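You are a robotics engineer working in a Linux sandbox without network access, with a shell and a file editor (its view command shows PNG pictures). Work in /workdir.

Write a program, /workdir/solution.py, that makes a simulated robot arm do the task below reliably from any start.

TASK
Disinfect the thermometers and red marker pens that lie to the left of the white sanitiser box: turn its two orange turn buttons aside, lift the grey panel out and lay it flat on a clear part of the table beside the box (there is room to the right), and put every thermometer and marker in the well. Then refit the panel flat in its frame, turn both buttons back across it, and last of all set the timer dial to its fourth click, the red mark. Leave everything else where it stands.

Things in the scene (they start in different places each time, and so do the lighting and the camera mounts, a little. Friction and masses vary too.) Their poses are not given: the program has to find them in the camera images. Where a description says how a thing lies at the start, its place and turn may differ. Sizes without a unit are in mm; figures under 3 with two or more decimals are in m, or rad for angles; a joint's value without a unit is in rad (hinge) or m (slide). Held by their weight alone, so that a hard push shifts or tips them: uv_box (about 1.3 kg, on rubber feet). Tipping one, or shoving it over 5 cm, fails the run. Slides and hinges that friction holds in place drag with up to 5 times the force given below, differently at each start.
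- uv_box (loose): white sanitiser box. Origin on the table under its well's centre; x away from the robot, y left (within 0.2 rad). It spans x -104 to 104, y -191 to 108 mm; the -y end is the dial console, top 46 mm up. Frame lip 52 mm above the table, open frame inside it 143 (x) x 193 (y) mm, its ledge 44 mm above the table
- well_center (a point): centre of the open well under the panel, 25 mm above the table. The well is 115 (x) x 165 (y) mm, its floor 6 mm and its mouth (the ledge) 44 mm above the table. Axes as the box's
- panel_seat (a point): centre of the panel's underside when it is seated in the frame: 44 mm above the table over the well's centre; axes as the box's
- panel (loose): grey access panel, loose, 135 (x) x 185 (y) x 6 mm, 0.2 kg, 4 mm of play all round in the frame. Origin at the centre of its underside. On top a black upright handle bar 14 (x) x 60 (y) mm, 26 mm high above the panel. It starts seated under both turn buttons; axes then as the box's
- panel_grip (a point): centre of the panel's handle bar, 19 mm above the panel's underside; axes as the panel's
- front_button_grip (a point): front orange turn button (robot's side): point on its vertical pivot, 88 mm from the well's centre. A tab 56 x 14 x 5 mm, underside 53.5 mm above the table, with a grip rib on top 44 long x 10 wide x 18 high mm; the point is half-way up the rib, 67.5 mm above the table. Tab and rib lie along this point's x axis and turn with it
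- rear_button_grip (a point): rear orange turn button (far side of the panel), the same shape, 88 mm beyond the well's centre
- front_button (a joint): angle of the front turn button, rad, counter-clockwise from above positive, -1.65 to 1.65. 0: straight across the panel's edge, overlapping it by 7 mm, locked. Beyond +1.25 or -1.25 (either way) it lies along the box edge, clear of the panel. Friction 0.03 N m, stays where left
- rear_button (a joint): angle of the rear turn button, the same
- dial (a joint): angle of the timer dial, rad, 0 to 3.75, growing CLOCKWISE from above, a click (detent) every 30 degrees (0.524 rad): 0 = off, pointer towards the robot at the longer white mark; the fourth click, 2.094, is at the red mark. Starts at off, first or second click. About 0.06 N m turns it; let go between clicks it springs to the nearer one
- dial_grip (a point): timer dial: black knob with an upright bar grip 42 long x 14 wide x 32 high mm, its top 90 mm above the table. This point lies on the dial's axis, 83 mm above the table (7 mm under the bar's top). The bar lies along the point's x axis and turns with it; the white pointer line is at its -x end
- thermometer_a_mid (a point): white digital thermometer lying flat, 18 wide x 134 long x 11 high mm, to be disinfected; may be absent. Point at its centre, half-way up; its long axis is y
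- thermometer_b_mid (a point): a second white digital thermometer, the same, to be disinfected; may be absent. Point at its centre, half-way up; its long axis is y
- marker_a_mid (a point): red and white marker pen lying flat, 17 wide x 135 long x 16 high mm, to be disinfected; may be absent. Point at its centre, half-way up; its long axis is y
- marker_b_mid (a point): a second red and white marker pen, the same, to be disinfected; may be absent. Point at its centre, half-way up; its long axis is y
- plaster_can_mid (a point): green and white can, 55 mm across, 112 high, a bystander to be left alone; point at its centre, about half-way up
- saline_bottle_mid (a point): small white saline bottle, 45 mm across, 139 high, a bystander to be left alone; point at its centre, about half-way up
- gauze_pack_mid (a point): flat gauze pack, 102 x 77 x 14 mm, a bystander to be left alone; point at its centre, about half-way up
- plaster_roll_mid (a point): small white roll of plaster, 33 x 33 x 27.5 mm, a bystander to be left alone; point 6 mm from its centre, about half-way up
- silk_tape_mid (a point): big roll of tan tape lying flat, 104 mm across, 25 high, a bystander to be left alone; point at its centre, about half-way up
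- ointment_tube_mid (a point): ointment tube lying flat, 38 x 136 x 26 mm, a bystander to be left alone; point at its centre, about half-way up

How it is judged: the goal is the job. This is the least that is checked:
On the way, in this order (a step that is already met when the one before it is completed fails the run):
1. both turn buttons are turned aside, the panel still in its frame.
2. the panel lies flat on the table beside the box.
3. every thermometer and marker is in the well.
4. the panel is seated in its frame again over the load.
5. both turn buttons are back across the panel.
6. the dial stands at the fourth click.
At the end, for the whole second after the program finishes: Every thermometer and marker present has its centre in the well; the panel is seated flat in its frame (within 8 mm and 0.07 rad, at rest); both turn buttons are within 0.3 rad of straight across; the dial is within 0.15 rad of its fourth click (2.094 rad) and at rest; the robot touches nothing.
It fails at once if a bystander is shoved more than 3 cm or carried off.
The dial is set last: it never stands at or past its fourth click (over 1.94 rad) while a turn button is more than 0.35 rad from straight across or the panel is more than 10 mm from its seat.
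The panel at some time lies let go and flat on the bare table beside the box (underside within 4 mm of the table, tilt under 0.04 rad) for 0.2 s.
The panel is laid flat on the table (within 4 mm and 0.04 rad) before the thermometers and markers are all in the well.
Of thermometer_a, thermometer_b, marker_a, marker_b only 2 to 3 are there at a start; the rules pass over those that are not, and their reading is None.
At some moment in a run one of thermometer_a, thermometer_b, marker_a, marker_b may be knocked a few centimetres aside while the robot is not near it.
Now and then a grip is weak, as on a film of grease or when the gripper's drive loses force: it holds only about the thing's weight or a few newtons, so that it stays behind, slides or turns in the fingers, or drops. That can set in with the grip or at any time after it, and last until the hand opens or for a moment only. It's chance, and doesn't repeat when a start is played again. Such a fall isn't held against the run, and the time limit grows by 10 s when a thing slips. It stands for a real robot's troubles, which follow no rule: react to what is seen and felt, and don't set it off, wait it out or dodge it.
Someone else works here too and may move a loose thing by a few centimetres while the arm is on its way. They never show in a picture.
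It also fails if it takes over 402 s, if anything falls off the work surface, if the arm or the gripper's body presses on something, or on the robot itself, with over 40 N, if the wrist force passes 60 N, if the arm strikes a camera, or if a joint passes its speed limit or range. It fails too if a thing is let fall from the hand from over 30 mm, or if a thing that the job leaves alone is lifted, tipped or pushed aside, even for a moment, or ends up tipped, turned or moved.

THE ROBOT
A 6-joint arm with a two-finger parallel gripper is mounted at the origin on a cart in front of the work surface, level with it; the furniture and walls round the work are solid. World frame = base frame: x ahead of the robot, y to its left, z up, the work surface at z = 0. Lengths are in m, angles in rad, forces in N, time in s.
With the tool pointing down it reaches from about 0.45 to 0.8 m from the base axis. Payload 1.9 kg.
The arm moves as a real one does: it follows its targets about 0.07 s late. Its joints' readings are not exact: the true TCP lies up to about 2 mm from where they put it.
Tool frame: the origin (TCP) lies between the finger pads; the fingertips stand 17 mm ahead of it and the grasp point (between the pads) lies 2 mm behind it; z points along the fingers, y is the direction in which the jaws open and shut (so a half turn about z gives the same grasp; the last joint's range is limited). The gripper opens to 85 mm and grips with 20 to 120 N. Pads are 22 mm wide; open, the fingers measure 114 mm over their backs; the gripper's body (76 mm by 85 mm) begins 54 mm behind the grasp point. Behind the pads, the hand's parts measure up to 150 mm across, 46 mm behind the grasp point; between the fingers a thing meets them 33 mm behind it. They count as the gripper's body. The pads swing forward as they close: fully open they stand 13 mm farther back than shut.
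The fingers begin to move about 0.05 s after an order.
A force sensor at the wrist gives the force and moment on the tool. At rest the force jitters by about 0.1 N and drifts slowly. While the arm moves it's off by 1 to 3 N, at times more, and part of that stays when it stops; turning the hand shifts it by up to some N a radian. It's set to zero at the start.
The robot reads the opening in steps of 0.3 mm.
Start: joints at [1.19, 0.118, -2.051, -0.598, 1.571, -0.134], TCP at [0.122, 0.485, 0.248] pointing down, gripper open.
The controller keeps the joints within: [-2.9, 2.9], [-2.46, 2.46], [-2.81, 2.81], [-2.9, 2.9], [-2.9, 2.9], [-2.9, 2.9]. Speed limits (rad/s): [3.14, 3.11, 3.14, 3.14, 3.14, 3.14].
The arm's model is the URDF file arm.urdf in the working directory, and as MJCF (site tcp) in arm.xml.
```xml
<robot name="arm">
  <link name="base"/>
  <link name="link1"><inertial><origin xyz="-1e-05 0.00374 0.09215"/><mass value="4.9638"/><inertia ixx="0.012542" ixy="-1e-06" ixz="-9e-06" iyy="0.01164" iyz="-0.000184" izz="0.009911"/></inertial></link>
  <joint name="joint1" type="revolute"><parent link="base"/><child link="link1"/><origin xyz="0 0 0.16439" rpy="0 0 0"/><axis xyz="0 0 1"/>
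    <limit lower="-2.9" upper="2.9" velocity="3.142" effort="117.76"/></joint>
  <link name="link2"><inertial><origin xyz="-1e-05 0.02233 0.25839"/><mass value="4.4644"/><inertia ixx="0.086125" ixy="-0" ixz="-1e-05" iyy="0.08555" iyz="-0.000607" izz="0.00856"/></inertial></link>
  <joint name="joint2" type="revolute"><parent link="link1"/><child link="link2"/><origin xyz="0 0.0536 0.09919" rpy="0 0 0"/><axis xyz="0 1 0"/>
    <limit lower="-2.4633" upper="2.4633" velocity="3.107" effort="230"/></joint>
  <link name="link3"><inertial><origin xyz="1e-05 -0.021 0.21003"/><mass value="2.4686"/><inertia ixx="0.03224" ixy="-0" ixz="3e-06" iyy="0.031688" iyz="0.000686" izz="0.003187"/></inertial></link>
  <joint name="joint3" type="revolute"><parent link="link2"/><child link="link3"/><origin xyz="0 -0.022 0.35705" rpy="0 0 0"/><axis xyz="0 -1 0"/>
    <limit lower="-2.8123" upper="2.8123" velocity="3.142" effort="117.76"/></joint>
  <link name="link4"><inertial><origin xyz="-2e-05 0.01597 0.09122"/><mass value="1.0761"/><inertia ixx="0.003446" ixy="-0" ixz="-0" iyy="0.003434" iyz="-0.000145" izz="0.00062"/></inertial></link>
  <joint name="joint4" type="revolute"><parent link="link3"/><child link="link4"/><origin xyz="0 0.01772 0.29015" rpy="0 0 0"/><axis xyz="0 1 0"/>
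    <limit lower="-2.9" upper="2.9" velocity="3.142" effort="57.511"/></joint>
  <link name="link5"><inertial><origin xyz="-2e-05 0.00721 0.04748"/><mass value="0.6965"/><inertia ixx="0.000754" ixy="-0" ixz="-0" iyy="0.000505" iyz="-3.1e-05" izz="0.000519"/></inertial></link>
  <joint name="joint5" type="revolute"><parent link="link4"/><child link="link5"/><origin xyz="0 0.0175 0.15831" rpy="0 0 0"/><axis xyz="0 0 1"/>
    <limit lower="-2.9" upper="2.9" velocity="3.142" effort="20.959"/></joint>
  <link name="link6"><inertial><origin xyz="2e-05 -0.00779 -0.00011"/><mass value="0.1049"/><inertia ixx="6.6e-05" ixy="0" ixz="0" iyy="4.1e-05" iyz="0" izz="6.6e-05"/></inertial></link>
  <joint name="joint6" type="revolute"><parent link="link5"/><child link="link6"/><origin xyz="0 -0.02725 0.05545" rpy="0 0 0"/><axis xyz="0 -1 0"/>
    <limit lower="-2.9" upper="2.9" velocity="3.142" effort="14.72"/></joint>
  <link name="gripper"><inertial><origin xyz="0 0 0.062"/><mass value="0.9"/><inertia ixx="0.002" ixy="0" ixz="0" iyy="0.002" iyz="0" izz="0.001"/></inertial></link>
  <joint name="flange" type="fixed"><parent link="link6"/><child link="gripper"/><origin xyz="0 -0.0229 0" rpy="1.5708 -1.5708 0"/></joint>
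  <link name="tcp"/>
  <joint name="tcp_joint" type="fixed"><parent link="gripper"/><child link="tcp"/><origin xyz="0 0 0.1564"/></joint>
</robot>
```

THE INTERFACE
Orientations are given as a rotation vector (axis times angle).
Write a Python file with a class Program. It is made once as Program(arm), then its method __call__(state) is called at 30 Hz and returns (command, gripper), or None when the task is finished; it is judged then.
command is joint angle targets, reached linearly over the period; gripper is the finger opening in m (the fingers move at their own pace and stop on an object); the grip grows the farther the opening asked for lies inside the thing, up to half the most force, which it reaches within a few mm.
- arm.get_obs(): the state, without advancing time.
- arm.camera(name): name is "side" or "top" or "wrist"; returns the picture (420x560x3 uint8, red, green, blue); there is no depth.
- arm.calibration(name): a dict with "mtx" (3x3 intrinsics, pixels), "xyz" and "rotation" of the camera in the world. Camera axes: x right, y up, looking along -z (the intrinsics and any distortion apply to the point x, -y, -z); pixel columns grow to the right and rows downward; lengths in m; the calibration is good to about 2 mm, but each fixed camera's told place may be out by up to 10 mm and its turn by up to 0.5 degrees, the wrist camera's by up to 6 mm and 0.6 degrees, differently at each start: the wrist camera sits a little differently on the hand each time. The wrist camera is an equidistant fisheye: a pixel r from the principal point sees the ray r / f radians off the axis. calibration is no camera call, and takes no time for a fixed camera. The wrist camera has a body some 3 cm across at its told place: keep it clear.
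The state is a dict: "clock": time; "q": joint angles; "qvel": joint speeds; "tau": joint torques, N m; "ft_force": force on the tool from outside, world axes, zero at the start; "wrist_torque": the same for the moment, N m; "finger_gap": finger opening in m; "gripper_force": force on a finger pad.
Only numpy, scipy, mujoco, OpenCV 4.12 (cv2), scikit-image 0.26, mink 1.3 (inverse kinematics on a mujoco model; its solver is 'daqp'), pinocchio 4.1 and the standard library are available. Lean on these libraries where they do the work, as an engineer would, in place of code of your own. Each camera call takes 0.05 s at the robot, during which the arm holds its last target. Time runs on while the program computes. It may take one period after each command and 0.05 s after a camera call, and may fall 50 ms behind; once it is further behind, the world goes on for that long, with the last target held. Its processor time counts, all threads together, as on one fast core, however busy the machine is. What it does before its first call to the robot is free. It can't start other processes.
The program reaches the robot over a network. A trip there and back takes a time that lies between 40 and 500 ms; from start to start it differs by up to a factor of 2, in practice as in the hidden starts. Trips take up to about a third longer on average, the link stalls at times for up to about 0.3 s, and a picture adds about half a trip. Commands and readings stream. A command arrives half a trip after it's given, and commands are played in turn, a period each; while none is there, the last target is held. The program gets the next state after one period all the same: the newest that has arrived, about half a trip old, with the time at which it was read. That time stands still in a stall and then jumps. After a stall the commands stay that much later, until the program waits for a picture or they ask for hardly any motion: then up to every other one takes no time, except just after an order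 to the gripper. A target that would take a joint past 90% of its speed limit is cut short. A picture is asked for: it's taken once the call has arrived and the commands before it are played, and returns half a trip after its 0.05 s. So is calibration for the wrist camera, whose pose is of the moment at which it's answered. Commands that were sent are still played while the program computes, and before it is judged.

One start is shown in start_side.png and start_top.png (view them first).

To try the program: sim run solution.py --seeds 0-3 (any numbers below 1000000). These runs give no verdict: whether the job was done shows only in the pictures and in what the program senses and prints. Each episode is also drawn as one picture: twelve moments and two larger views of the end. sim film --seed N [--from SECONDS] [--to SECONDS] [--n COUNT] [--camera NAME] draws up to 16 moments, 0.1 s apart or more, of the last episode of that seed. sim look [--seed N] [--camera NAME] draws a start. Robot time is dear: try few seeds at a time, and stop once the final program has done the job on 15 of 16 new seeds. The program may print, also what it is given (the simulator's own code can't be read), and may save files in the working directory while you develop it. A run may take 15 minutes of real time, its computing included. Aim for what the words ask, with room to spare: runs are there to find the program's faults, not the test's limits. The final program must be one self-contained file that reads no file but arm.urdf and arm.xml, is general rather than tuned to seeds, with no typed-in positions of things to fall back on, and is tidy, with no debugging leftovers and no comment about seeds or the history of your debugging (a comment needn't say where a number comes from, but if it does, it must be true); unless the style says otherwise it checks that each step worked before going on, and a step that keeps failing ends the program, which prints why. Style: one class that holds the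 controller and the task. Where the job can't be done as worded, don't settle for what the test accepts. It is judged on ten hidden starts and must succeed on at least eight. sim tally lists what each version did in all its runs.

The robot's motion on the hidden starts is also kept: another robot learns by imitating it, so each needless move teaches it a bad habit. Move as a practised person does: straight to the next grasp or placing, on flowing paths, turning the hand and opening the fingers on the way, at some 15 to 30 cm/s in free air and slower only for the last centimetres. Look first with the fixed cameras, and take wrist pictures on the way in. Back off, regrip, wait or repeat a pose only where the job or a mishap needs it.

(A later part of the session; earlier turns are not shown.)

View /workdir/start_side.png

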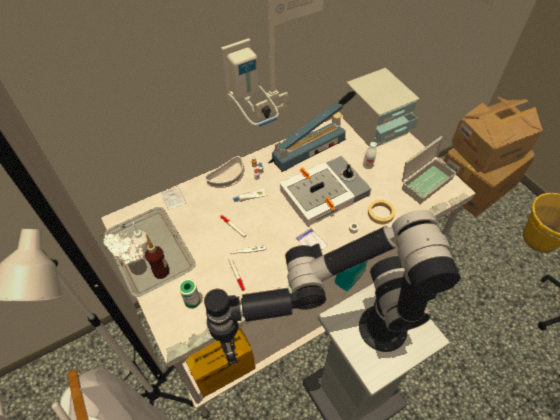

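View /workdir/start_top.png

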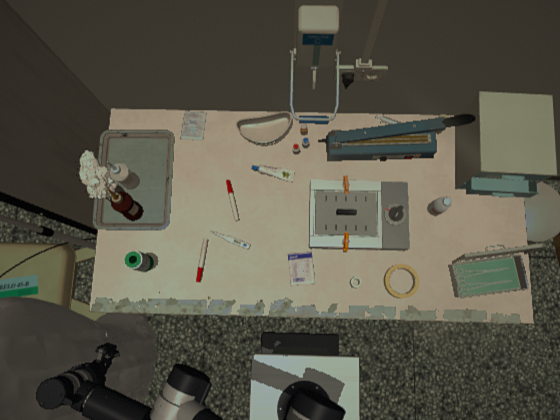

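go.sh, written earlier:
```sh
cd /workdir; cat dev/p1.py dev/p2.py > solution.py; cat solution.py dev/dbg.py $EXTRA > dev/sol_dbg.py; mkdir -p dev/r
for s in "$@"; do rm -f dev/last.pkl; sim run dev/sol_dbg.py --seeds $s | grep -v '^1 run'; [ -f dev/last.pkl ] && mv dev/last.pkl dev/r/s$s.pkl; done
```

```bash
cd /workdir && cat -n dev/p1.py
```

```bash
cd /workdir && cat -n dev/p2.py | sed -n 1,420p
```

```bash
cd /workdir && cat -n dev/p2.py | sed -n '421,$p'; cat dev/ov.py dev/show.py dev/go.sh dev/ed.py
```

```text
     1	"""Load the sanitiser box with the thermometers and markers, close it and set its timer.
     2	
     3	The fixed cameras give the layout. A wrist picture on the way in to each grasp or placing
     4	gives the exact pose and shows whether the step before it worked. Units are m, rad, N and s.
     5	"""
     6	import itertools
     7	from collections import namedtuple
     8	
     9	import cv2
    10	import mink
    11	import mujoco
    12	import numpy as np
    13	from scipy import ndimage
    14	from scipy.optimize import least_squares
    15	
    16	cv2.setNumThreads(1)
    17	
    18	# The box and the panel, in their own frames.
    19	FLOOR_Z, LEDGE_Z, CONSOLE_Z, LIP_Z, RIB_TOP, DIAL_TOP = 0.006, 0.044, 0.046, 0.052, 0.0765, 0.090
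    20	WELL_HALF = np.array([0.0575, 0.0825])
    21	FRAME_HALF = np.array([0.0715, 0.0965])
    22	LIP_HALF = np.array([0.104, 0.108])
    23	BOX_MID, BOX_HALF = np.array([0.0, -0.0415]), np.array([0.104, 0.1495])
    24	BUTTONS = {"front": np.array([-0.088, 0.0]), "rear": np.array([0.088, 0.0])}
    25	DIAL = np.array([0.0, -0.149])
    26	SCALE_Z, KNOB_RADIUS = 0.0545, 0.0207
    27	CLICK = np.pi / 6
    28	PANEL_HALF, PANEL_THICK = np.array([0.0675, 0.0925]), 0.006
    29	RIB_WIDTH, BAR_WIDTH = 0.010, 0.014
    30	
    31	# Things on the table.
    32	ITEM_HALF, ITEM_WIDTH = 0.0675, 0.017
    33	ITEM_HEIGHT = {"thermometer": 0.011, "marker": 0.016}
    34	MARK_AHEAD = {"thermometer": 0.051, "marker": 0.045}   # centre to blue button or red cap
    35	GRASP_AHEAD = {"thermometer": 0.010, "marker": 0.0}
    36	BOTTLE_RADIUS, BOTTLE_TOP = 0.0225, 0.139
    37	CAN_RADIUS, CAN_TOP = 0.0275, 0.112
    38	OVERHANG_TOP = 0.14
    39	MAP_STEP = 0.004
    40	WORK_AREA = (0.24, 0.86, -0.68, 0.60)                  # x and y limits of the searches
    41	
    42	# The hand. Heights are the TCP's.
    43	TOOL_DOWN = np.diag([1.0, -1.0, -1.0, 1.0])
    44	TIP_AHEAD = 0.017
    45	BUTTON_GRASP_Z, DIAL_GRASP_Z = 0.0795, 0.089
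    46	PANEL_GRASP_Z, ITEM_GRASP_Z = 0.027, 0.0205             # above the thing's underside
    47	OPENING, ITEM_OPENINGS = 0.036, (0.031, 0.025)
    48	# How deep the pads bite. Things are set down lightly held, to give way if they touch early.
    49	FIRM_BITE, LIGHT_BITE = 0.0015, 0.0004
    50	ASIDE = -1.5                                           # where an opened turn button is left
    51	TRIES = 4
    52	
    53	PERIOD = 1 / 30
    54	SPEED, ACCELERATION = 0.28, 0.9
    55	PATH_SCALE = np.array([1, 1, 1, 0.14, 0.25, 0.25])     # path length per m and per rad
    56	BUMP_FORCE = 9.0
    57	
    58	# How far a fit may plausibly move a pose: x, y, z, then turns about them.
    59	FIXED = np.zeros(6)
    60	STANDING = np.array([0.02, 0.02, 0.0005, 0.001, 0.001, 0.2])
    61	LEVEL = np.array([0.02, 0.02, 0.0, 0.0, 0.0, 0.2])
    62	LOOSE = np.array([0.02, 0.02, 0.02, 0.2, 0.2, 0.2])
    63	MOUNT_PLAY = np.array([0.005, 0.005, 0.005, 0.006, 0.006, 0.006])
    64	
    65	View = namedtuple("View", "rgb grey pose mtx fisheye")   # hidden pixels are NaN
    66	# An item's axis points to its coloured end. A stray one need not lie flat on the table.
    67	Item = namedtuple("Item", "kind centre axis stray", defaults=(False,))
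    68	Bar = namedtuple("Bar", "centre angle length width")
    69	Part = namedtuple("Part", "edges pose play")
    70	
    71	
    72	# ---------------------------------------------------------------- geometry
    73	
    74	def transform(xyz, rotvec=(0.0, 0.0, 0.0)):
    75	    pose = np.eye(4)
    76	    pose[:3, :3] = cv2.Rodrigues(np.array(rotvec, float))[0]
    77	    pose[:3, 3] = xyz
    78	    return pose
    79	
    80	
    81	def flat_pose(x, y, z, yaw):
    82	    return transform((x, y, z), (0.0, 0.0, yaw))
    83	
    84	
    85	def to_world(pose, points):
    86	    return np.asarray(points) @ pose[:3, :3].T + pose[:3, 3]
    87	
    88	
    89	def to_local(pose, points):
    90	    return (np.asarray(points) - pose[:3, 3]) @ pose[:3, :3]
    91	
    92	
    93	def yaw_of(pose):
    94	    return np.arctan2(pose[1, 0], pose[0, 0])
    95	
    96	
    97	def tilt_of(pose):
    98	    return np.arccos(min(1.0, abs(pose[2, 2])))
    99	
   100	
   101	def heading(angle):
   102	    return np.stack([np.cos(angle), np.sin(angle), np.zeros_like(angle)], -1)
   103	
   104	
   105	def half_turn_near(angle, near):
   106	    """The angle, give or take half turns, that is closest to `near`."""
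   107	    return near + (angle - near + np.pi / 2) % np.pi - np.pi / 2
   108	
   109	
   110	def lattice(xs, ys, zs):
   111	    return np.array(list(itertools.product(xs, ys, zs)), float)
   112	
   113	
   114	def turned(points, angles):
   115	    """The points turned about z by each of the angles: (angles, points, 3)."""
   116	    return (points[:, :1] * heading(angles)[:, None] + points * (0, 0, 1)
   117	            + points[:, 1:2] * heading(angles + np.pi / 2)[:, None])
   118	
   119	
   120	def block_distance(points, mid, half):
   121	    """Signed distance from an axis-aligned rectangle or block."""
   122	    out = np.abs(points - mid) - half
   123	    return np.linalg.norm(np.maximum(out, 0), axis=-1) + np.minimum(out.max(-1), 0)
   124	
   125	
   126	def segment_distance(points, a, b):
   127	    along = np.clip((points - a) @ (b - a) / max((b - a) @ (b - a), 1e-12), 0, 1)
   128	    return np.linalg.norm(points - a - along[..., None] * (b - a), axis=-1)
   129	
   130	
   131	def item_ends(item):
   132	    return item.centre + np.outer((-ITEM_HALF, ITEM_HALF), item.axis)
   133	
   134	
   135	def plane_grid(area, z, step):
   136	    x, y = np.meshgrid(np.arange(area[0], area[1], step), np.arange(area[2], area[3], step),
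   137	                       indexing="ij")
   138	    return np.stack([x, y, np.full_like(x, z)], -1)
   139	
   140	
   141	# ---------------------------------------------------------------- pictures
   142	
   143	def make_view(picture, pose, mtx, fisheye):
   144	    """A picture scaled so that its bright parts, mostly table, are a neutral 1."""
   145	    pixels = picture[::6, ::6].reshape(-1, 3)
   146	    brightness = pixels.sum(1)
   147	    white = np.median(pixels[brightness >= np.percentile(brightness, 75)], axis=0)
   148	    rgb = (picture + np.float32(2)) / np.float32(white + 2)
   149	    return View(rgb, np.sqrt(rgb @ np.float32([0.25, 0.25, 0.5])), pose, mtx, fisheye)
   150	
   151	
   152	def project(view, points):
   153	    p = to_local(view.pose, points) * (1, -1, -1)
   154	    if view.fisheye:
   155	        radius = np.hypot(p[..., 0], p[..., 1]) + 1e-12
   156	        scale = np.arctan2(radius, p[..., 2]) / radius
   157	    else:
   158	        scale = 1 / p[..., 2]
   159	    return p[..., :2] * scale[..., None] * view.mtx.diagonal()[:2] + view.mtx[:2, 2]
   160	
   161	
   162	def on_plane(view, pixels, z):
   163	    """Where the pixels' rays meet the level plane at height z."""
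   164	    xy = (np.asarray(pixels, float) - view.mtx[:2, 2]) / view.mtx.diagonal()[:2]
   165	    if view.fisheye:
   166	        angle = np.linalg.norm(xy, axis=-1, keepdims=True) + 1e-12
   167	        xy = xy * np.tan(angle) / angle
   168	    rays = np.concatenate([xy * (1, -1), -np.ones_like(xy[..., :1])], -1) @ view.pose[:3, :3].T
   169	    return view.pose[:3, 3] + rays * (z - view.pose[2, 3]) / rays[..., 2:]
   170	
   171	
   172	def sample(view, channel, points):
   173	    """Values of an image channel at a 2-D array of world points; NaN where they are hidden."""
   174	    return cv2.remap(channel, project(view, points).astype(np.float32), None, cv2.INTER_LINEAR,
   175	                     borderValue=(np.nan,) * 4)
   176	
   177	
   178	def hide(view, solids, margin):
   179	    """The view without what convex solids cover, widened by a margin in pixels."""
   180	    mask = np.zeros(view.grey.shape, np.uint8)
   181	    for corners in solids:
   182	        cv2.fillConvexPoly(mask, cv2.convexHull(np.int32(project(view, corners).round())), 1)
   183	    mask = cv2.dilate(mask, np.ones((2 * margin + 1,) * 2, np.uint8)) > 0
   184	    rgb, grey = view.rgb.copy(), view.grey.copy()
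   185	    rgb[mask] = grey[mask] = np.nan
   186	    return view._replace(rgb=rgb, grey=grey)
   187	
   188	
   189	def hand_solids(gap):
   190	    """Corners of the hand's convex pieces in the tool frame, at an opening of up to 50 mm."""
   191	    y = gap / 2
   192	    finger = [lattice((-0.011, 0.011), (y, y + 0.007), (-0.022, 0.016)),
   193	              lattice((-0.008, 0.008), (y, y + 0.013), (-0.022, 0.005)),
   194	              lattice((-0.019, 0.019), (y + 0.002, y + 0.016), (-0.045, -0.030)),
   195	              np.vstack([lattice((-0.014, 0.014), (y + 0.002, y + 0.033), (-0.028,)),
   196	                         lattice((-0.015, 0.015), (0.012, 0.062 + gap / 12), (-0.072, -0.090))])]
   197	    body = np.vstack([lattice((-0.015, 0.015), (-0.03, 0.03), (-0.066,)),
   198	                      lattice((-0.036, 0.036), (-0.03, 0.0, 0.03), (-0.098,))])
   199	    return finger + [piece * (1, -1, 1) for piece in finger] + [body]
   200	
   201	
   202	def colour_mask(view, colour):
   203	    hue, spread, saturation = {"orange": (25, 12, 0.5), "red": (357, 14, 0.42),
   204	                               "green": (152, 22, 0.45)}[colour]
   205	    h, s, v = cv2.split(cv2.cvtColor(cv2.patchNaNs(view.rgb.copy(), 0), cv2.COLOR_RGB2HSV))
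   206	    off = np.abs(h - hue)
   207	    return np.uint8((np.minimum(off, 360 - off) < spread) & (s > saturation) & (v > 0.2))
   208	
   209	
   210	def blobs(mask, least):
   211	    """Pixel coordinates of each connected region of at least so many pixels."""
   212	    _, labels, stats, _ = cv2.connectedComponentsWithStats(mask)
   213	    return [np.argwhere(labels[y:y + h, x:x + w] == i)[:, ::-1] + (x, y)
   214	            for i, (x, y, w, h, area) in enumerate(stats) if i and area >= least]
   215	
   216	
   217	def bar_shape(points):
   218	    """The rectangle that matches a patch of points."""
   219	    spread, axes = np.linalg.eigh(np.cov(points[:, :2].T))
   220	    width, length = np.sqrt(12 * np.abs(spread))
   221	    return Bar(points.mean(0), np.arctan2(axes[1, 1], axes[0, 1]), length, width)
   222	
   223	
   224	# ---------------------------------------------------------------- edge models
   225	# An edge model is an array of (point, direction to the brighter side) pairs.
   226	
   227	def rim(mid, half, z, step):
   228	    """Edges round a level rectangle that is darker than its surroundings."""
   229	    edges = []
   230	    for axis, side in itertools.product((0, 1), (-1, 1)):
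   231	        normal, along = side * np.eye(3)[axis], np.eye(3)[1 - axis]
   232	        count = max(1, round(2 * half[1 - axis] / step))
   233	        for s in (2 * np.arange(count) + 1) / count - 1:
   234	            edges.append(((*mid, z) + normal * half[axis] + along * s * half[1 - axis], normal))
   235	    return np.array(edges)
   236	
   237	
   238	def inverted(edges):
   239	    return edges * [[1], [-1]]
   240	
   241	
   242	def facing(edges, eye):
   243	    return np.sum((eye - edges[:, 0]) * edges[:, 1], -1)
   244	
   245	
   246	def panel_edges(eye):
   247	    """The panel's border, slots and handle as seen from a point in its frame."""
   248	    slots = [rim((x, y), (0.008, 0.002), PANEL_THICK, 0.005)
   249	             for x in (-0.045, 0.045) for y in 0.03 * np.arange(-2, 3)]
   250	    foot = rim((0, 0), (0.007, 0.030), PANEL_THICK, 0.003)
   251	    crown = rim((0, 0), (0.0067, 0.0297), 0.031, 0.003)
   252	    return np.vstack([rim((0, 0), PANEL_HALF - 0.0005, PANEL_THICK, 0.013), *slots,
   253	                      foot[facing(foot, eye) > 0], crown[facing(crown, eye) < 0]])
   254	
   255	
   256	def box_edges(eye):
   257	    """The box's edges as seen from a point in its frame. Walls are darker than tops."""
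   258	    lip = rim((0, 0), LIP_HALF - 0.0008, LIP_Z, 0.01)
   259	    frame = rim((0, 0), FRAME_HALF + 0.0005, LIP_Z, 0.008)
   260	    console = rim(BOX_MID, BOX_HALF - 0.0015, CONSOLE_Z, 0.008)
   261	    console = console[console[:, 0, 1] < -0.115]
   262	    ticks = [turned(inverted(rim((-0.03, 0), (0.003, 0.001), SCALE_Z, 0.003)).reshape(-1, 3),
   263	                    np.array([-click * CLICK])).reshape(-1, 2, 3) + [(*DIAL, 0), (0, 0, 0)]
   264	             for click in (1, 2, 3, 5, 6, 7)]
   265	    knob = np.array([((*DIAL, SCALE_Z) + KNOB_RADIUS * normal, normal)
   266	                     for normal in heading(np.arange(36) * np.pi / 18)])
   267	    return np.vstack([inverted(lip), frame[facing(frame, eye) < -0.02],
   268	                      console[facing(console, eye) < 0], knob[facing(knob, eye) > 0],
   269	                      inverted(console[facing(console, eye) > 0.015]), *ticks])
   270	
   271	
   272	def fingertip_edges(gap):
   273	    """Outline of the fingers' black parts as the wrist camera sees it, in the tool frame."""
   274	    y = gap / 2
   275	    edges = [((0.0075, y + dy, 0.0086), (1, 0, 0)) for dy in np.linspace(0.0078, 0.0102, 7)]
   276	    edges += [((0.014, y + dy, -0.0319), (1, 0, 0)) for dy in np.linspace(0.0235, 0.026, 5)]
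   277	    edges += [((0.0075, y + 0.013, z), (0, 1, 0)) for z in np.linspace(-0.013, 0.001, 7)]
   278	    edges += [((x, y, 0.0125), (0, -1, 0)) for x in np.linspace(-0.006, 0.009, 6)]
   279	    return np.vstack([edges, np.array(edges) * (1, -1, 1)])
   280	
   281	
   282	def search(view, edges, pose, reach, turns, step=0.002):
   283	    """Slide and turn an edge model in its own plane to where the picture supports it best.
   284	
   285	    Returns that pose and its support.
   286	    """
   287	    eye = to_local(pose, view.pose[:3, 3])
   288	    level = np.median(edges[:, 0, 2])
   289	    points, normals = turned(edges[:, 0], turns), turned(edges[:, 1], turns)
   290	    points = eye + (points - eye) * (level - eye[2]) / (points[..., 2:] - eye[2])
   291	    low, high = points.min((0, 1)) - reach - 2 * step, points.max((0, 1)) + reach + 3 * step
   292	    grid = plane_grid((low[0], high[0], low[1], high[1]), level, step)
   293	    flat = sample(view, view.grey, to_world(pose, grid))
   294	    gx, gy = np.nan_to_num(np.gradient(flat))
   295	    strength = np.hypot(gx, gy) + np.float32(0.015)
   296	    support = [cv2.blur(cv2.dilate(np.float32(np.maximum((gx * c + gy * s) / strength, 0) ** 2),
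   297	                                   np.ones((3, 3))), (3, 3))
   298	               for c, s, _ in heading(np.arange(16) * np.pi / 8)]
   299	    cells = np.int32(((points - low) / step).round())
   300	    cells[..., 2] = (np.arctan2(normals[..., 1], normals[..., 0]) * 8 / np.pi).round() % 16
   301	    n = round(reach / step)
   302	    scores = np.array([sum(support[k][i - n:i + n + 1, j - n:j + n + 1] for i, j, k in model)
   303	                       for model in cells.tolist()])
   304	    k, i, j = np.unravel_index(scores.argmax(), scores.shape)
< truncated lines 305-540 >
...entre, axis))
   541	    return items
   542	
   543	
   544	def find_thermometers(view, floor):
   545	    """Thermometers: a small blue button on white, with a greenish display next to it."""
   546	    red, green, blue = cv2.split(np.log(view.rgb))
   547	    blueness, greenness = blue - red, 2 * green - red - blue
   548	    display_cue = greenness - 0.3 * blue
   549	    angles = np.radians(np.arange(360))
   550	    along = np.linspace(-0.035, -0.017, 7)
   551	    display = turned(lattice(along, (-0.0025, 0, 0.0025), (0,)), angles)
   552	    sides = turned(lattice(along, (-0.006, 0.006), (0,)), angles)
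   553	    ends = turned(lattice((-0.052, -0.047, -0.042, -0.010), (-0.004, 0, 0.004), (0,)), angles)
   554	    ring = 0.011 * heading(angles[::15])[None]
   555	    items = []
   556	    for blob in blobs(np.uint8((blueness > 0.35) & (blue > -1.5)), 15 if view.fisheye else 2):
   557	        u, v = blob.T
   558	        weights = blueness[v, u]
   559	        button = on_plane(view, np.average(blob, 0, weights ** 2), floor + 0.0105)
   560	        pixel = np.linalg.norm(button - view.pose[:3, 3]) / view.mtx[0, 0]
   561	        area = weights.sum() / weights.max() * pixel ** 2
   562	        if (weights.max() < 0.5 or not 15e-6 < area < 110e-6
   563	                or np.mean(green[v, u] - red[v, u]) < 0.25 * weights.mean()
   564	                or np.nan_to_num(sample(view, blueness, button + ring)).max() > 0.5 * weights.max()
   565	                or seen_mean(sample(view, view.grey, button + ring))[0] < view.grey[v, u].mean()
   566	                or not in_full_sight(view, blob)):
   567	            continue
   568	        inside, beside, beyond = (sample(view, display_cue, button + p).mean(1)
   569	                                  for p in (display, sides, ends))
   570	        angle, contrast = peak_angle(angles, np.nan_to_num(inside - (beside + beyond) / 2))
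   571	        if contrast > 0.11:
   572	            centre = button - MARK_AHEAD["thermometer"] * heading(angle) - (0, 0, 0.005)
   573	            items.append(Item("thermometer", centre, heading(angle)))
   574	    return items
   575	
   576	
   577	def find_upturned_thermometer(view, near):
   578	    """The best match near a point to the bare outline of a thermometer, and its score."""
   579	    step, reach, margin = 0.0015, 0.21, 50
   580	    grid = plane_grid((near[0] - reach, near[0] + reach, near[1] - reach, near[1] + reach),
   581	                      ITEM_HEIGHT["thermometer"] / 2, step)
   582	    flat = sample(view, view.grey, grid)
   583	    gx, gy = np.nan_to_num(np.gradient(flat))
   584	    power = gx ** 2 + gy ** 2 + np.float32(0.006 ** 2)
   585	    white = np.nan_to_num(flat) - 8 * np.float32(coloured(view, grid))
   586	    along = np.linspace(-0.064, 0.063, 32)
   587	    half_width = np.interp(along, (-0.066, -0.022, -0.003, 0.066), (0.0012, 0.0035, 0.008, 0.0075))
   588	    outline = np.column_stack([np.tile(along, 2), np.append(half_width, -half_width), np.zeros(64)])
   589	    spine = lattice(np.linspace(0, 0.06, 8), (-0.002, 0.002), (0,))
   590	    n = min(flat.shape) - 2 * margin
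   591	
   592	    def mean_at(image, points, angle):
   593	        cells = np.int32((turned(points, np.array([angle]))[0] / step).round()) + margin
   594	        return sum(image[i:i + n, j:j + n] for i, j, _ in cells.tolist()) / len(points)
   595	
   596	    best, best_score = None, -np.inf
   597	    for angle in np.radians(np.arange(0, 360, 2)):
   598	        c, s, _ = heading(angle).tolist()
   599	        lengthwise = ((gy * c - gx * s) ** 2 - (gx * c + gy * s) ** 2) / power
   600	        quarters = [mean_at(lengthwise, part, angle) for part in np.split(outline, 4)]
   601	        score = ((sum(quarters) / 4 + np.min(quarters, axis=0)) / 2
   602	                 + mean_at(0.5 * (white - 1) - 0.3 * np.abs(lengthwise), spine, angle))
   603	        if score.max() > best_score:
   604	            cell = np.add(np.unravel_index(score.argmax(), score.shape), margin)
   605	            best, best_score = Item("thermometer", grid[tuple(cell)], heading(angle)), score.max()
   606	    return best, best_score
   607	
   608	
   609	def find_items(view, floor=0.0):
   610	    """Thermometers and markers within the arm's reach, taken to lie flat at a height."""
   611	    return [item for item in find_thermometers(view, floor) + find_markers(view, floor)
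   612	            if item.centre[0] > WORK_AREA[0] and np.hypot(*item.centre[:2]) < 0.82]
   613	
   614	
   615	def mark_of(item):
   616	    """The middle of a marker's cap, or of a thermometer's button."""
   617	    up = 0.005 if item.kind == "thermometer" else 0.0
   618	    return item.centre + MARK_AHEAD[item.kind] * item.axis + (0, 0, up)
   619	
   620	
   621	def triangulate(eyes, sightings):
   622	    """An item's true pose from how it looked from two places, and by how far the rays miss."""
   623	    rays = [mark_of(seen) - eye for eye, seen in zip(eyes, sightings)]
   624	    lengths = np.linalg.lstsq(np.column_stack([rays[0], -rays[1]]), eyes[1] - eyes[0], rcond=None)[0]
   625	    marks = [eye + length * ray for eye, length, ray in zip(eyes, lengths, rays)]
   626	    axis = np.cross(*(np.cross(ray, seen.axis) for ray, seen in zip(rays, sightings)))
   627	    item = sightings[0]._replace(axis=axis * np.sign(axis @ sightings[0].axis) / np.linalg.norm(axis))
   628	    centre = item.centre + np.mean(marks, axis=0) - mark_of(item)
   629	    return item._replace(centre=centre), np.linalg.norm(marks[0] - marks[1])
   630	
   631	
   632	def swing_in_hand(view, frame, item):
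   633	    """By how much a held item, given in the hand's frame, has swung about the pads."""
   634	    if item.kind == "marker":
   635	        seen = colour_mask(view, "red") > 0
   636	        ring = heading(np.arange(12) * np.pi / 6)[:, ::-1]
   637	        shape = np.vstack([0.0075 * ring - (0.0225, 0, 0), 0.005 * ring + (0.0225, 0, 0)])
   638	    else:
   639	        seen = view.rgb[..., 2] > 1.6 * view.rgb[..., 0]
   640	        shape = lattice((-0.005, 0.005), (-0.003, 0.003), (0,))
   641	    pads = np.array([0, 0, -0.013])
   642	    shape = shape * np.sign(item.axis[0]) + mark_of(item) * (1, 0, 1) - pads
   643	    swings = np.linspace(-1, 1, 21)
   644	    scores = np.zeros(len(swings))
   645	    for (i, swing), slide in itertools.product(enumerate(swings), (-0.002, 0, 0.002)):
   646	        pose = frame @ transform(pads + (slide, 0, 0), (0, swing, 0))
   647	        outline = cv2.convexHull(np.int32(project(view, to_world(pose, shape)).round()))
   648	        x, y, w, h = cv2.boundingRect(outline)
   649	        x, y = max(x - 5, 0), max(y - 5, 0)
   650	        window = np.s_[y:y + h + 10, x:x + w + 10]
   651	        if seen[window].any():
   652	            drawn = cv2.fillConvexPoly(np.zeros(seen[window].shape, np.uint8), outline - (x, y), 1)
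   653	            drawn = (drawn > 0) & np.isfinite(view.grey[window])
   654	            overlap = (drawn & seen[window]).sum() / ((drawn | seen[window]).sum() + 30)
   655	            scores[i] = max(scores[i], overlap)
   656	    if scores.max() > max(0.4, scores[np.abs(swings) < 0.15].max() + 0.15):
   657	        return swings[scores.argmax()]
   658	    return 0.0
   659	
   660	
   661	def find_can(view):
   662	    """Position of the can, from the green ring of its lid; or None."""
   663	    for blob in sorted(blobs(colour_mask(view, "green"), 60), key=len, reverse=True):
   664	        points = on_plane(view, blob, CAN_TOP)[:, :2]
   665	        centre, radius = cv2.minEnclosingCircle(np.float32(points * 1000))
   666	        if 18 < radius < 36 and centre[0] > 1000 * WORK_AREA[0]:
   667	            return np.array(centre) / 1000
   668	    return None
   669	
   670	
   671	def find_bottle(views, box):
   672	    """Position, right of the box, at which the views best show the bottle's outline."""
   673	    grid = plane_grid((0.36, 0.82, -0.58, box[1, 3] - 0.1), 0.0, 0.005)
   674	    total = 1.0
   675	    for view in views:
   676	        away = grid - view.pose[:3, 3]
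   677	        bearing = np.arctan2(away[..., 1], away[..., 0])
   678	        ahead, aside = heading(bearing), heading(bearing + np.pi / 2)
   679	        gradient = cv2.merge([cv2.Sobel(view.grey, -1, *order) / 8 for order in ((1, 0), (0, 1))])
   680	
   681	        def support(radius, z, angle):
   682	            normal = np.cos(angle) * ahead + np.sin(angle) * aside
   683	            points = grid + radius * normal + (0, 0, z)
   684	            slope = np.nan_to_num(sample(view, gradient, points))
   685	            across = (normal @ view.pose[:3, :2]) * (1, -1)
   686	            return (np.einsum("ijk,ijk->ij", slope, across) ** 2
   687	                    / (np.einsum("ijk,ijk->ij", slope, slope) + 0.012 ** 2))
   688	
   689	        flanks = [sum(support(radius, z, side * np.pi / 2) for radius, z in
   690	                      ((0.021, 0.015), (0.021, 0.05), (0.021, 0.085), (0.012, 0.135))) / 4
   691	                  for side in (-1, 1)]
   692	        foot = sum(support(0.021, 0.003, np.pi + angle) for angle in (-0.8, 0, 0.8)) / 3
   693	        cap = sum(support(0.012, BOTTLE_TOP, angle) for angle in (-0.8, 0, 0.8)) / 3
   694	        outline = np.prod([piece + 0.2 for piece in (*flanks, foot, cap)], axis=0)
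   695	        total = total * ndimage.maximum_filter(outline, 1 if view is views[0] else 3)
   696	    total[block_distance(to_local(box, grid)[..., :2], BOX_MID, BOX_HALF) < 0.015] = 0
   697	    return grid[np.unravel_index(total.argmax(), total.shape)][:2]
   698	
   699	
   700	def outline_maps(view, grid):
   701	    """Where a view shows an edge on the table plane, for each of eight directions."""
   702	    gx, gy = np.nan_to_num(np.gradient(cv2.GaussianBlur(sample(view, view.grey, grid), (3, 3), 0)))
   703	    strength = np.hypot(gx, gy)
   704	    return np.array([(gx * c + gy * s > 0.85 * strength) * strength
   705	                     for c, s, _ in heading(np.arange(8) * np.pi / 4)])
   706	
   707	
   708	def find_clutter(view, items):
   709	    """Table positions that show an outline other than the items'."""
   710	    grid = plane_grid(WORK_AREA, 0.01, MAP_STEP)
   711	    marked = outline_maps(view, grid).max(0) > 0.011
   712	    for item in items:
   713	        marked &= segment_distance(grid, *item_ends(item)) > 0.024
   714	    return grid[marked][:, :2]
   715	
   716	
   717	def coloured(view, points):
   718	    """Where the view shows something too colourful or too dark to be table."""
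   719	    colours = np.nan_to_num(sample(view, view.rgb, points), nan=1.0)
   720	    unlike = (np.ptp(colours, axis=-1) > 0.17 * colours.max(-1)) | (colours.max(-1) < 0.3)
   721	    return ndimage.binary_opening(unlike, np.ones((2, 2)))
   722	
   723	
   724	def find_overhangs(views):
   725	    """Table positions over which all views see something, such as an open drawer."""
   726	    filled = False
   727	    for z in np.linspace(0.04, OVERHANG_TOP - 0.02, 4):
   728	        grid = plane_grid(WORK_AREA, z, MAP_STEP)
   729	        filled |= np.all([coloured(view, grid) for view in views], axis=0)
   730	    return grid[filled][:, :2]
   731	
   732	
   733	def find_clear_spot(top, side, box, bottle, items, overhangs):
   734	    """A pose for the panel on bare table beside the box, by preference on its right; or None."""
   735	    step = MAP_STEP
   736	    grid = plane_grid(WORK_AREA, 0.0, step)
   737	    from_top, from_side = outline_maps(top, grid) > 0.011, outline_maps(side, grid) > 0.007
   738	    outlines = from_top.any(0)
   739	    # A plain edge that both cameras put at the same place is a shadow's, unless a thing is near.
   740	    raised = (from_top & ~ndimage.maximum_filter(from_side, (1, 5, 5))).any(0)
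   741	    labels, _ = ndimage.label(raised, np.ones((3, 3)))
   742	    raised &= np.bincount(labels.ravel())[labels] >= 6
   743	    lines = (from_top[:4] & ndimage.maximum_filter(from_top[4:], (1, 5, 5))).any(0)
   744	    lines &= np.linalg.norm(grid[..., :2] - bottle, axis=-1) > 0.22   # its shadow is narrow too
   745	    small = outlines & ndimage.maximum_filter(from_top, (1, 7, 7)).all(0)
   746	    solid = raised | lines | small | (coloured(top, grid) & coloured(side, grid))
   747	    # The box and the bottle count by their footprints, not by the table that they hide.
   748	    lid, cap = on_plane(top, project(top, [(*box[:2, 3], LIP_Z), (*bottle, BOTTLE_TOP)]), 0.0)
   749	    solid &= block_distance(to_local(box, grid - (lid - box[:3, 3]) / 2)[..., :2],
   750	                            BOX_MID, BOX_HALF) > 0.025
   751	    solid &= segment_distance(grid[..., :2], bottle, cap[:2]) > BOTTLE_RADIUS + 0.015
   752	    solid |= outlines & ndimage.maximum_filter(solid, 13)
   753	    solid[tuple(np.int32(((overhangs - grid[0, 0, :2]) / step).round()).T)] = True
   754	    solid |= block_distance(to_local(box, grid)[..., :2], BOX_MID, BOX_HALF) < 0.004
   755	    solid |= np.linalg.norm(grid[..., :2] - bottle, axis=-1) < BOTTLE_RADIUS + 0.008
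   756	    for item in items:
   757	        solid |= segment_distance(grid, *item_ends(item)) < 0.035
   758	    distances = [np.float32(ndimage.distance_transform_edt(~mask) * step)
   759	                 for mask in (solid, solid | outlines)]
   760	    size = np.ones(2 * np.int32((PANEL_HALF / step).round()) + 1, np.uint8)
   761	    square = plane_grid((-0.6, 0.6, -0.6, 0.6), 0.0, step)
   762	    best, best_score = None, -np.inf
   763	    for turn in (0.0, -0.15, 0.15, -0.3, 0.3, -0.5, 0.5, -0.75, 0.75, 1.0, 1.3, np.pi / 2):
   764	        frame = box @ flat_pose(0, 0, 0, turn)
   765	        centres = to_world(frame, square)
   766	        cells = np.float32((centres - grid[0, 0]) / step)[..., 1::-1].copy()
   767	        room, unshaded = (cv2.erode(cv2.remap(distance, cells, None, cv2.INTER_LINEAR), size,
   768	                                    borderValue=0) for distance in distances)
   769	        reach = np.hypot(centres[..., 0], centres[..., 1])
   770	        fits = (reach > 0.47) & (reach < 0.79) & (room > 0.004)
   771	        if fits.any():
   772	            way = to_local(box, centres[fits])
   773	            score = (np.minimum(room[fits], 0.024) + 0.3 * np.minimum(unshaded[fits], 0.015)
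   774	                     - 0.05 * np.linalg.norm(way, axis=1) - 0.008 * abs(turn)
   775	                     - 0.028 * (way[:, 1] > -0.2) + 4 * np.minimum(room[fits] - 0.01, 0))
   776	            if score.max() > best_score:
   777	                best = flat_pose(*centres[fits][score.argmax(), :2], 0, yaw_of(frame))
   778	                best_score = score.max()
   779	    return best
   780	
   781	
   782	def aligned(view, seen, true):
   783	    """The view with its camera moved so that a thing seen at one pose lies at the true one."""
   784	    return view._replace(pose=transform(true[:3, 3] - seen[:3, 3]) @ view.pose)
```

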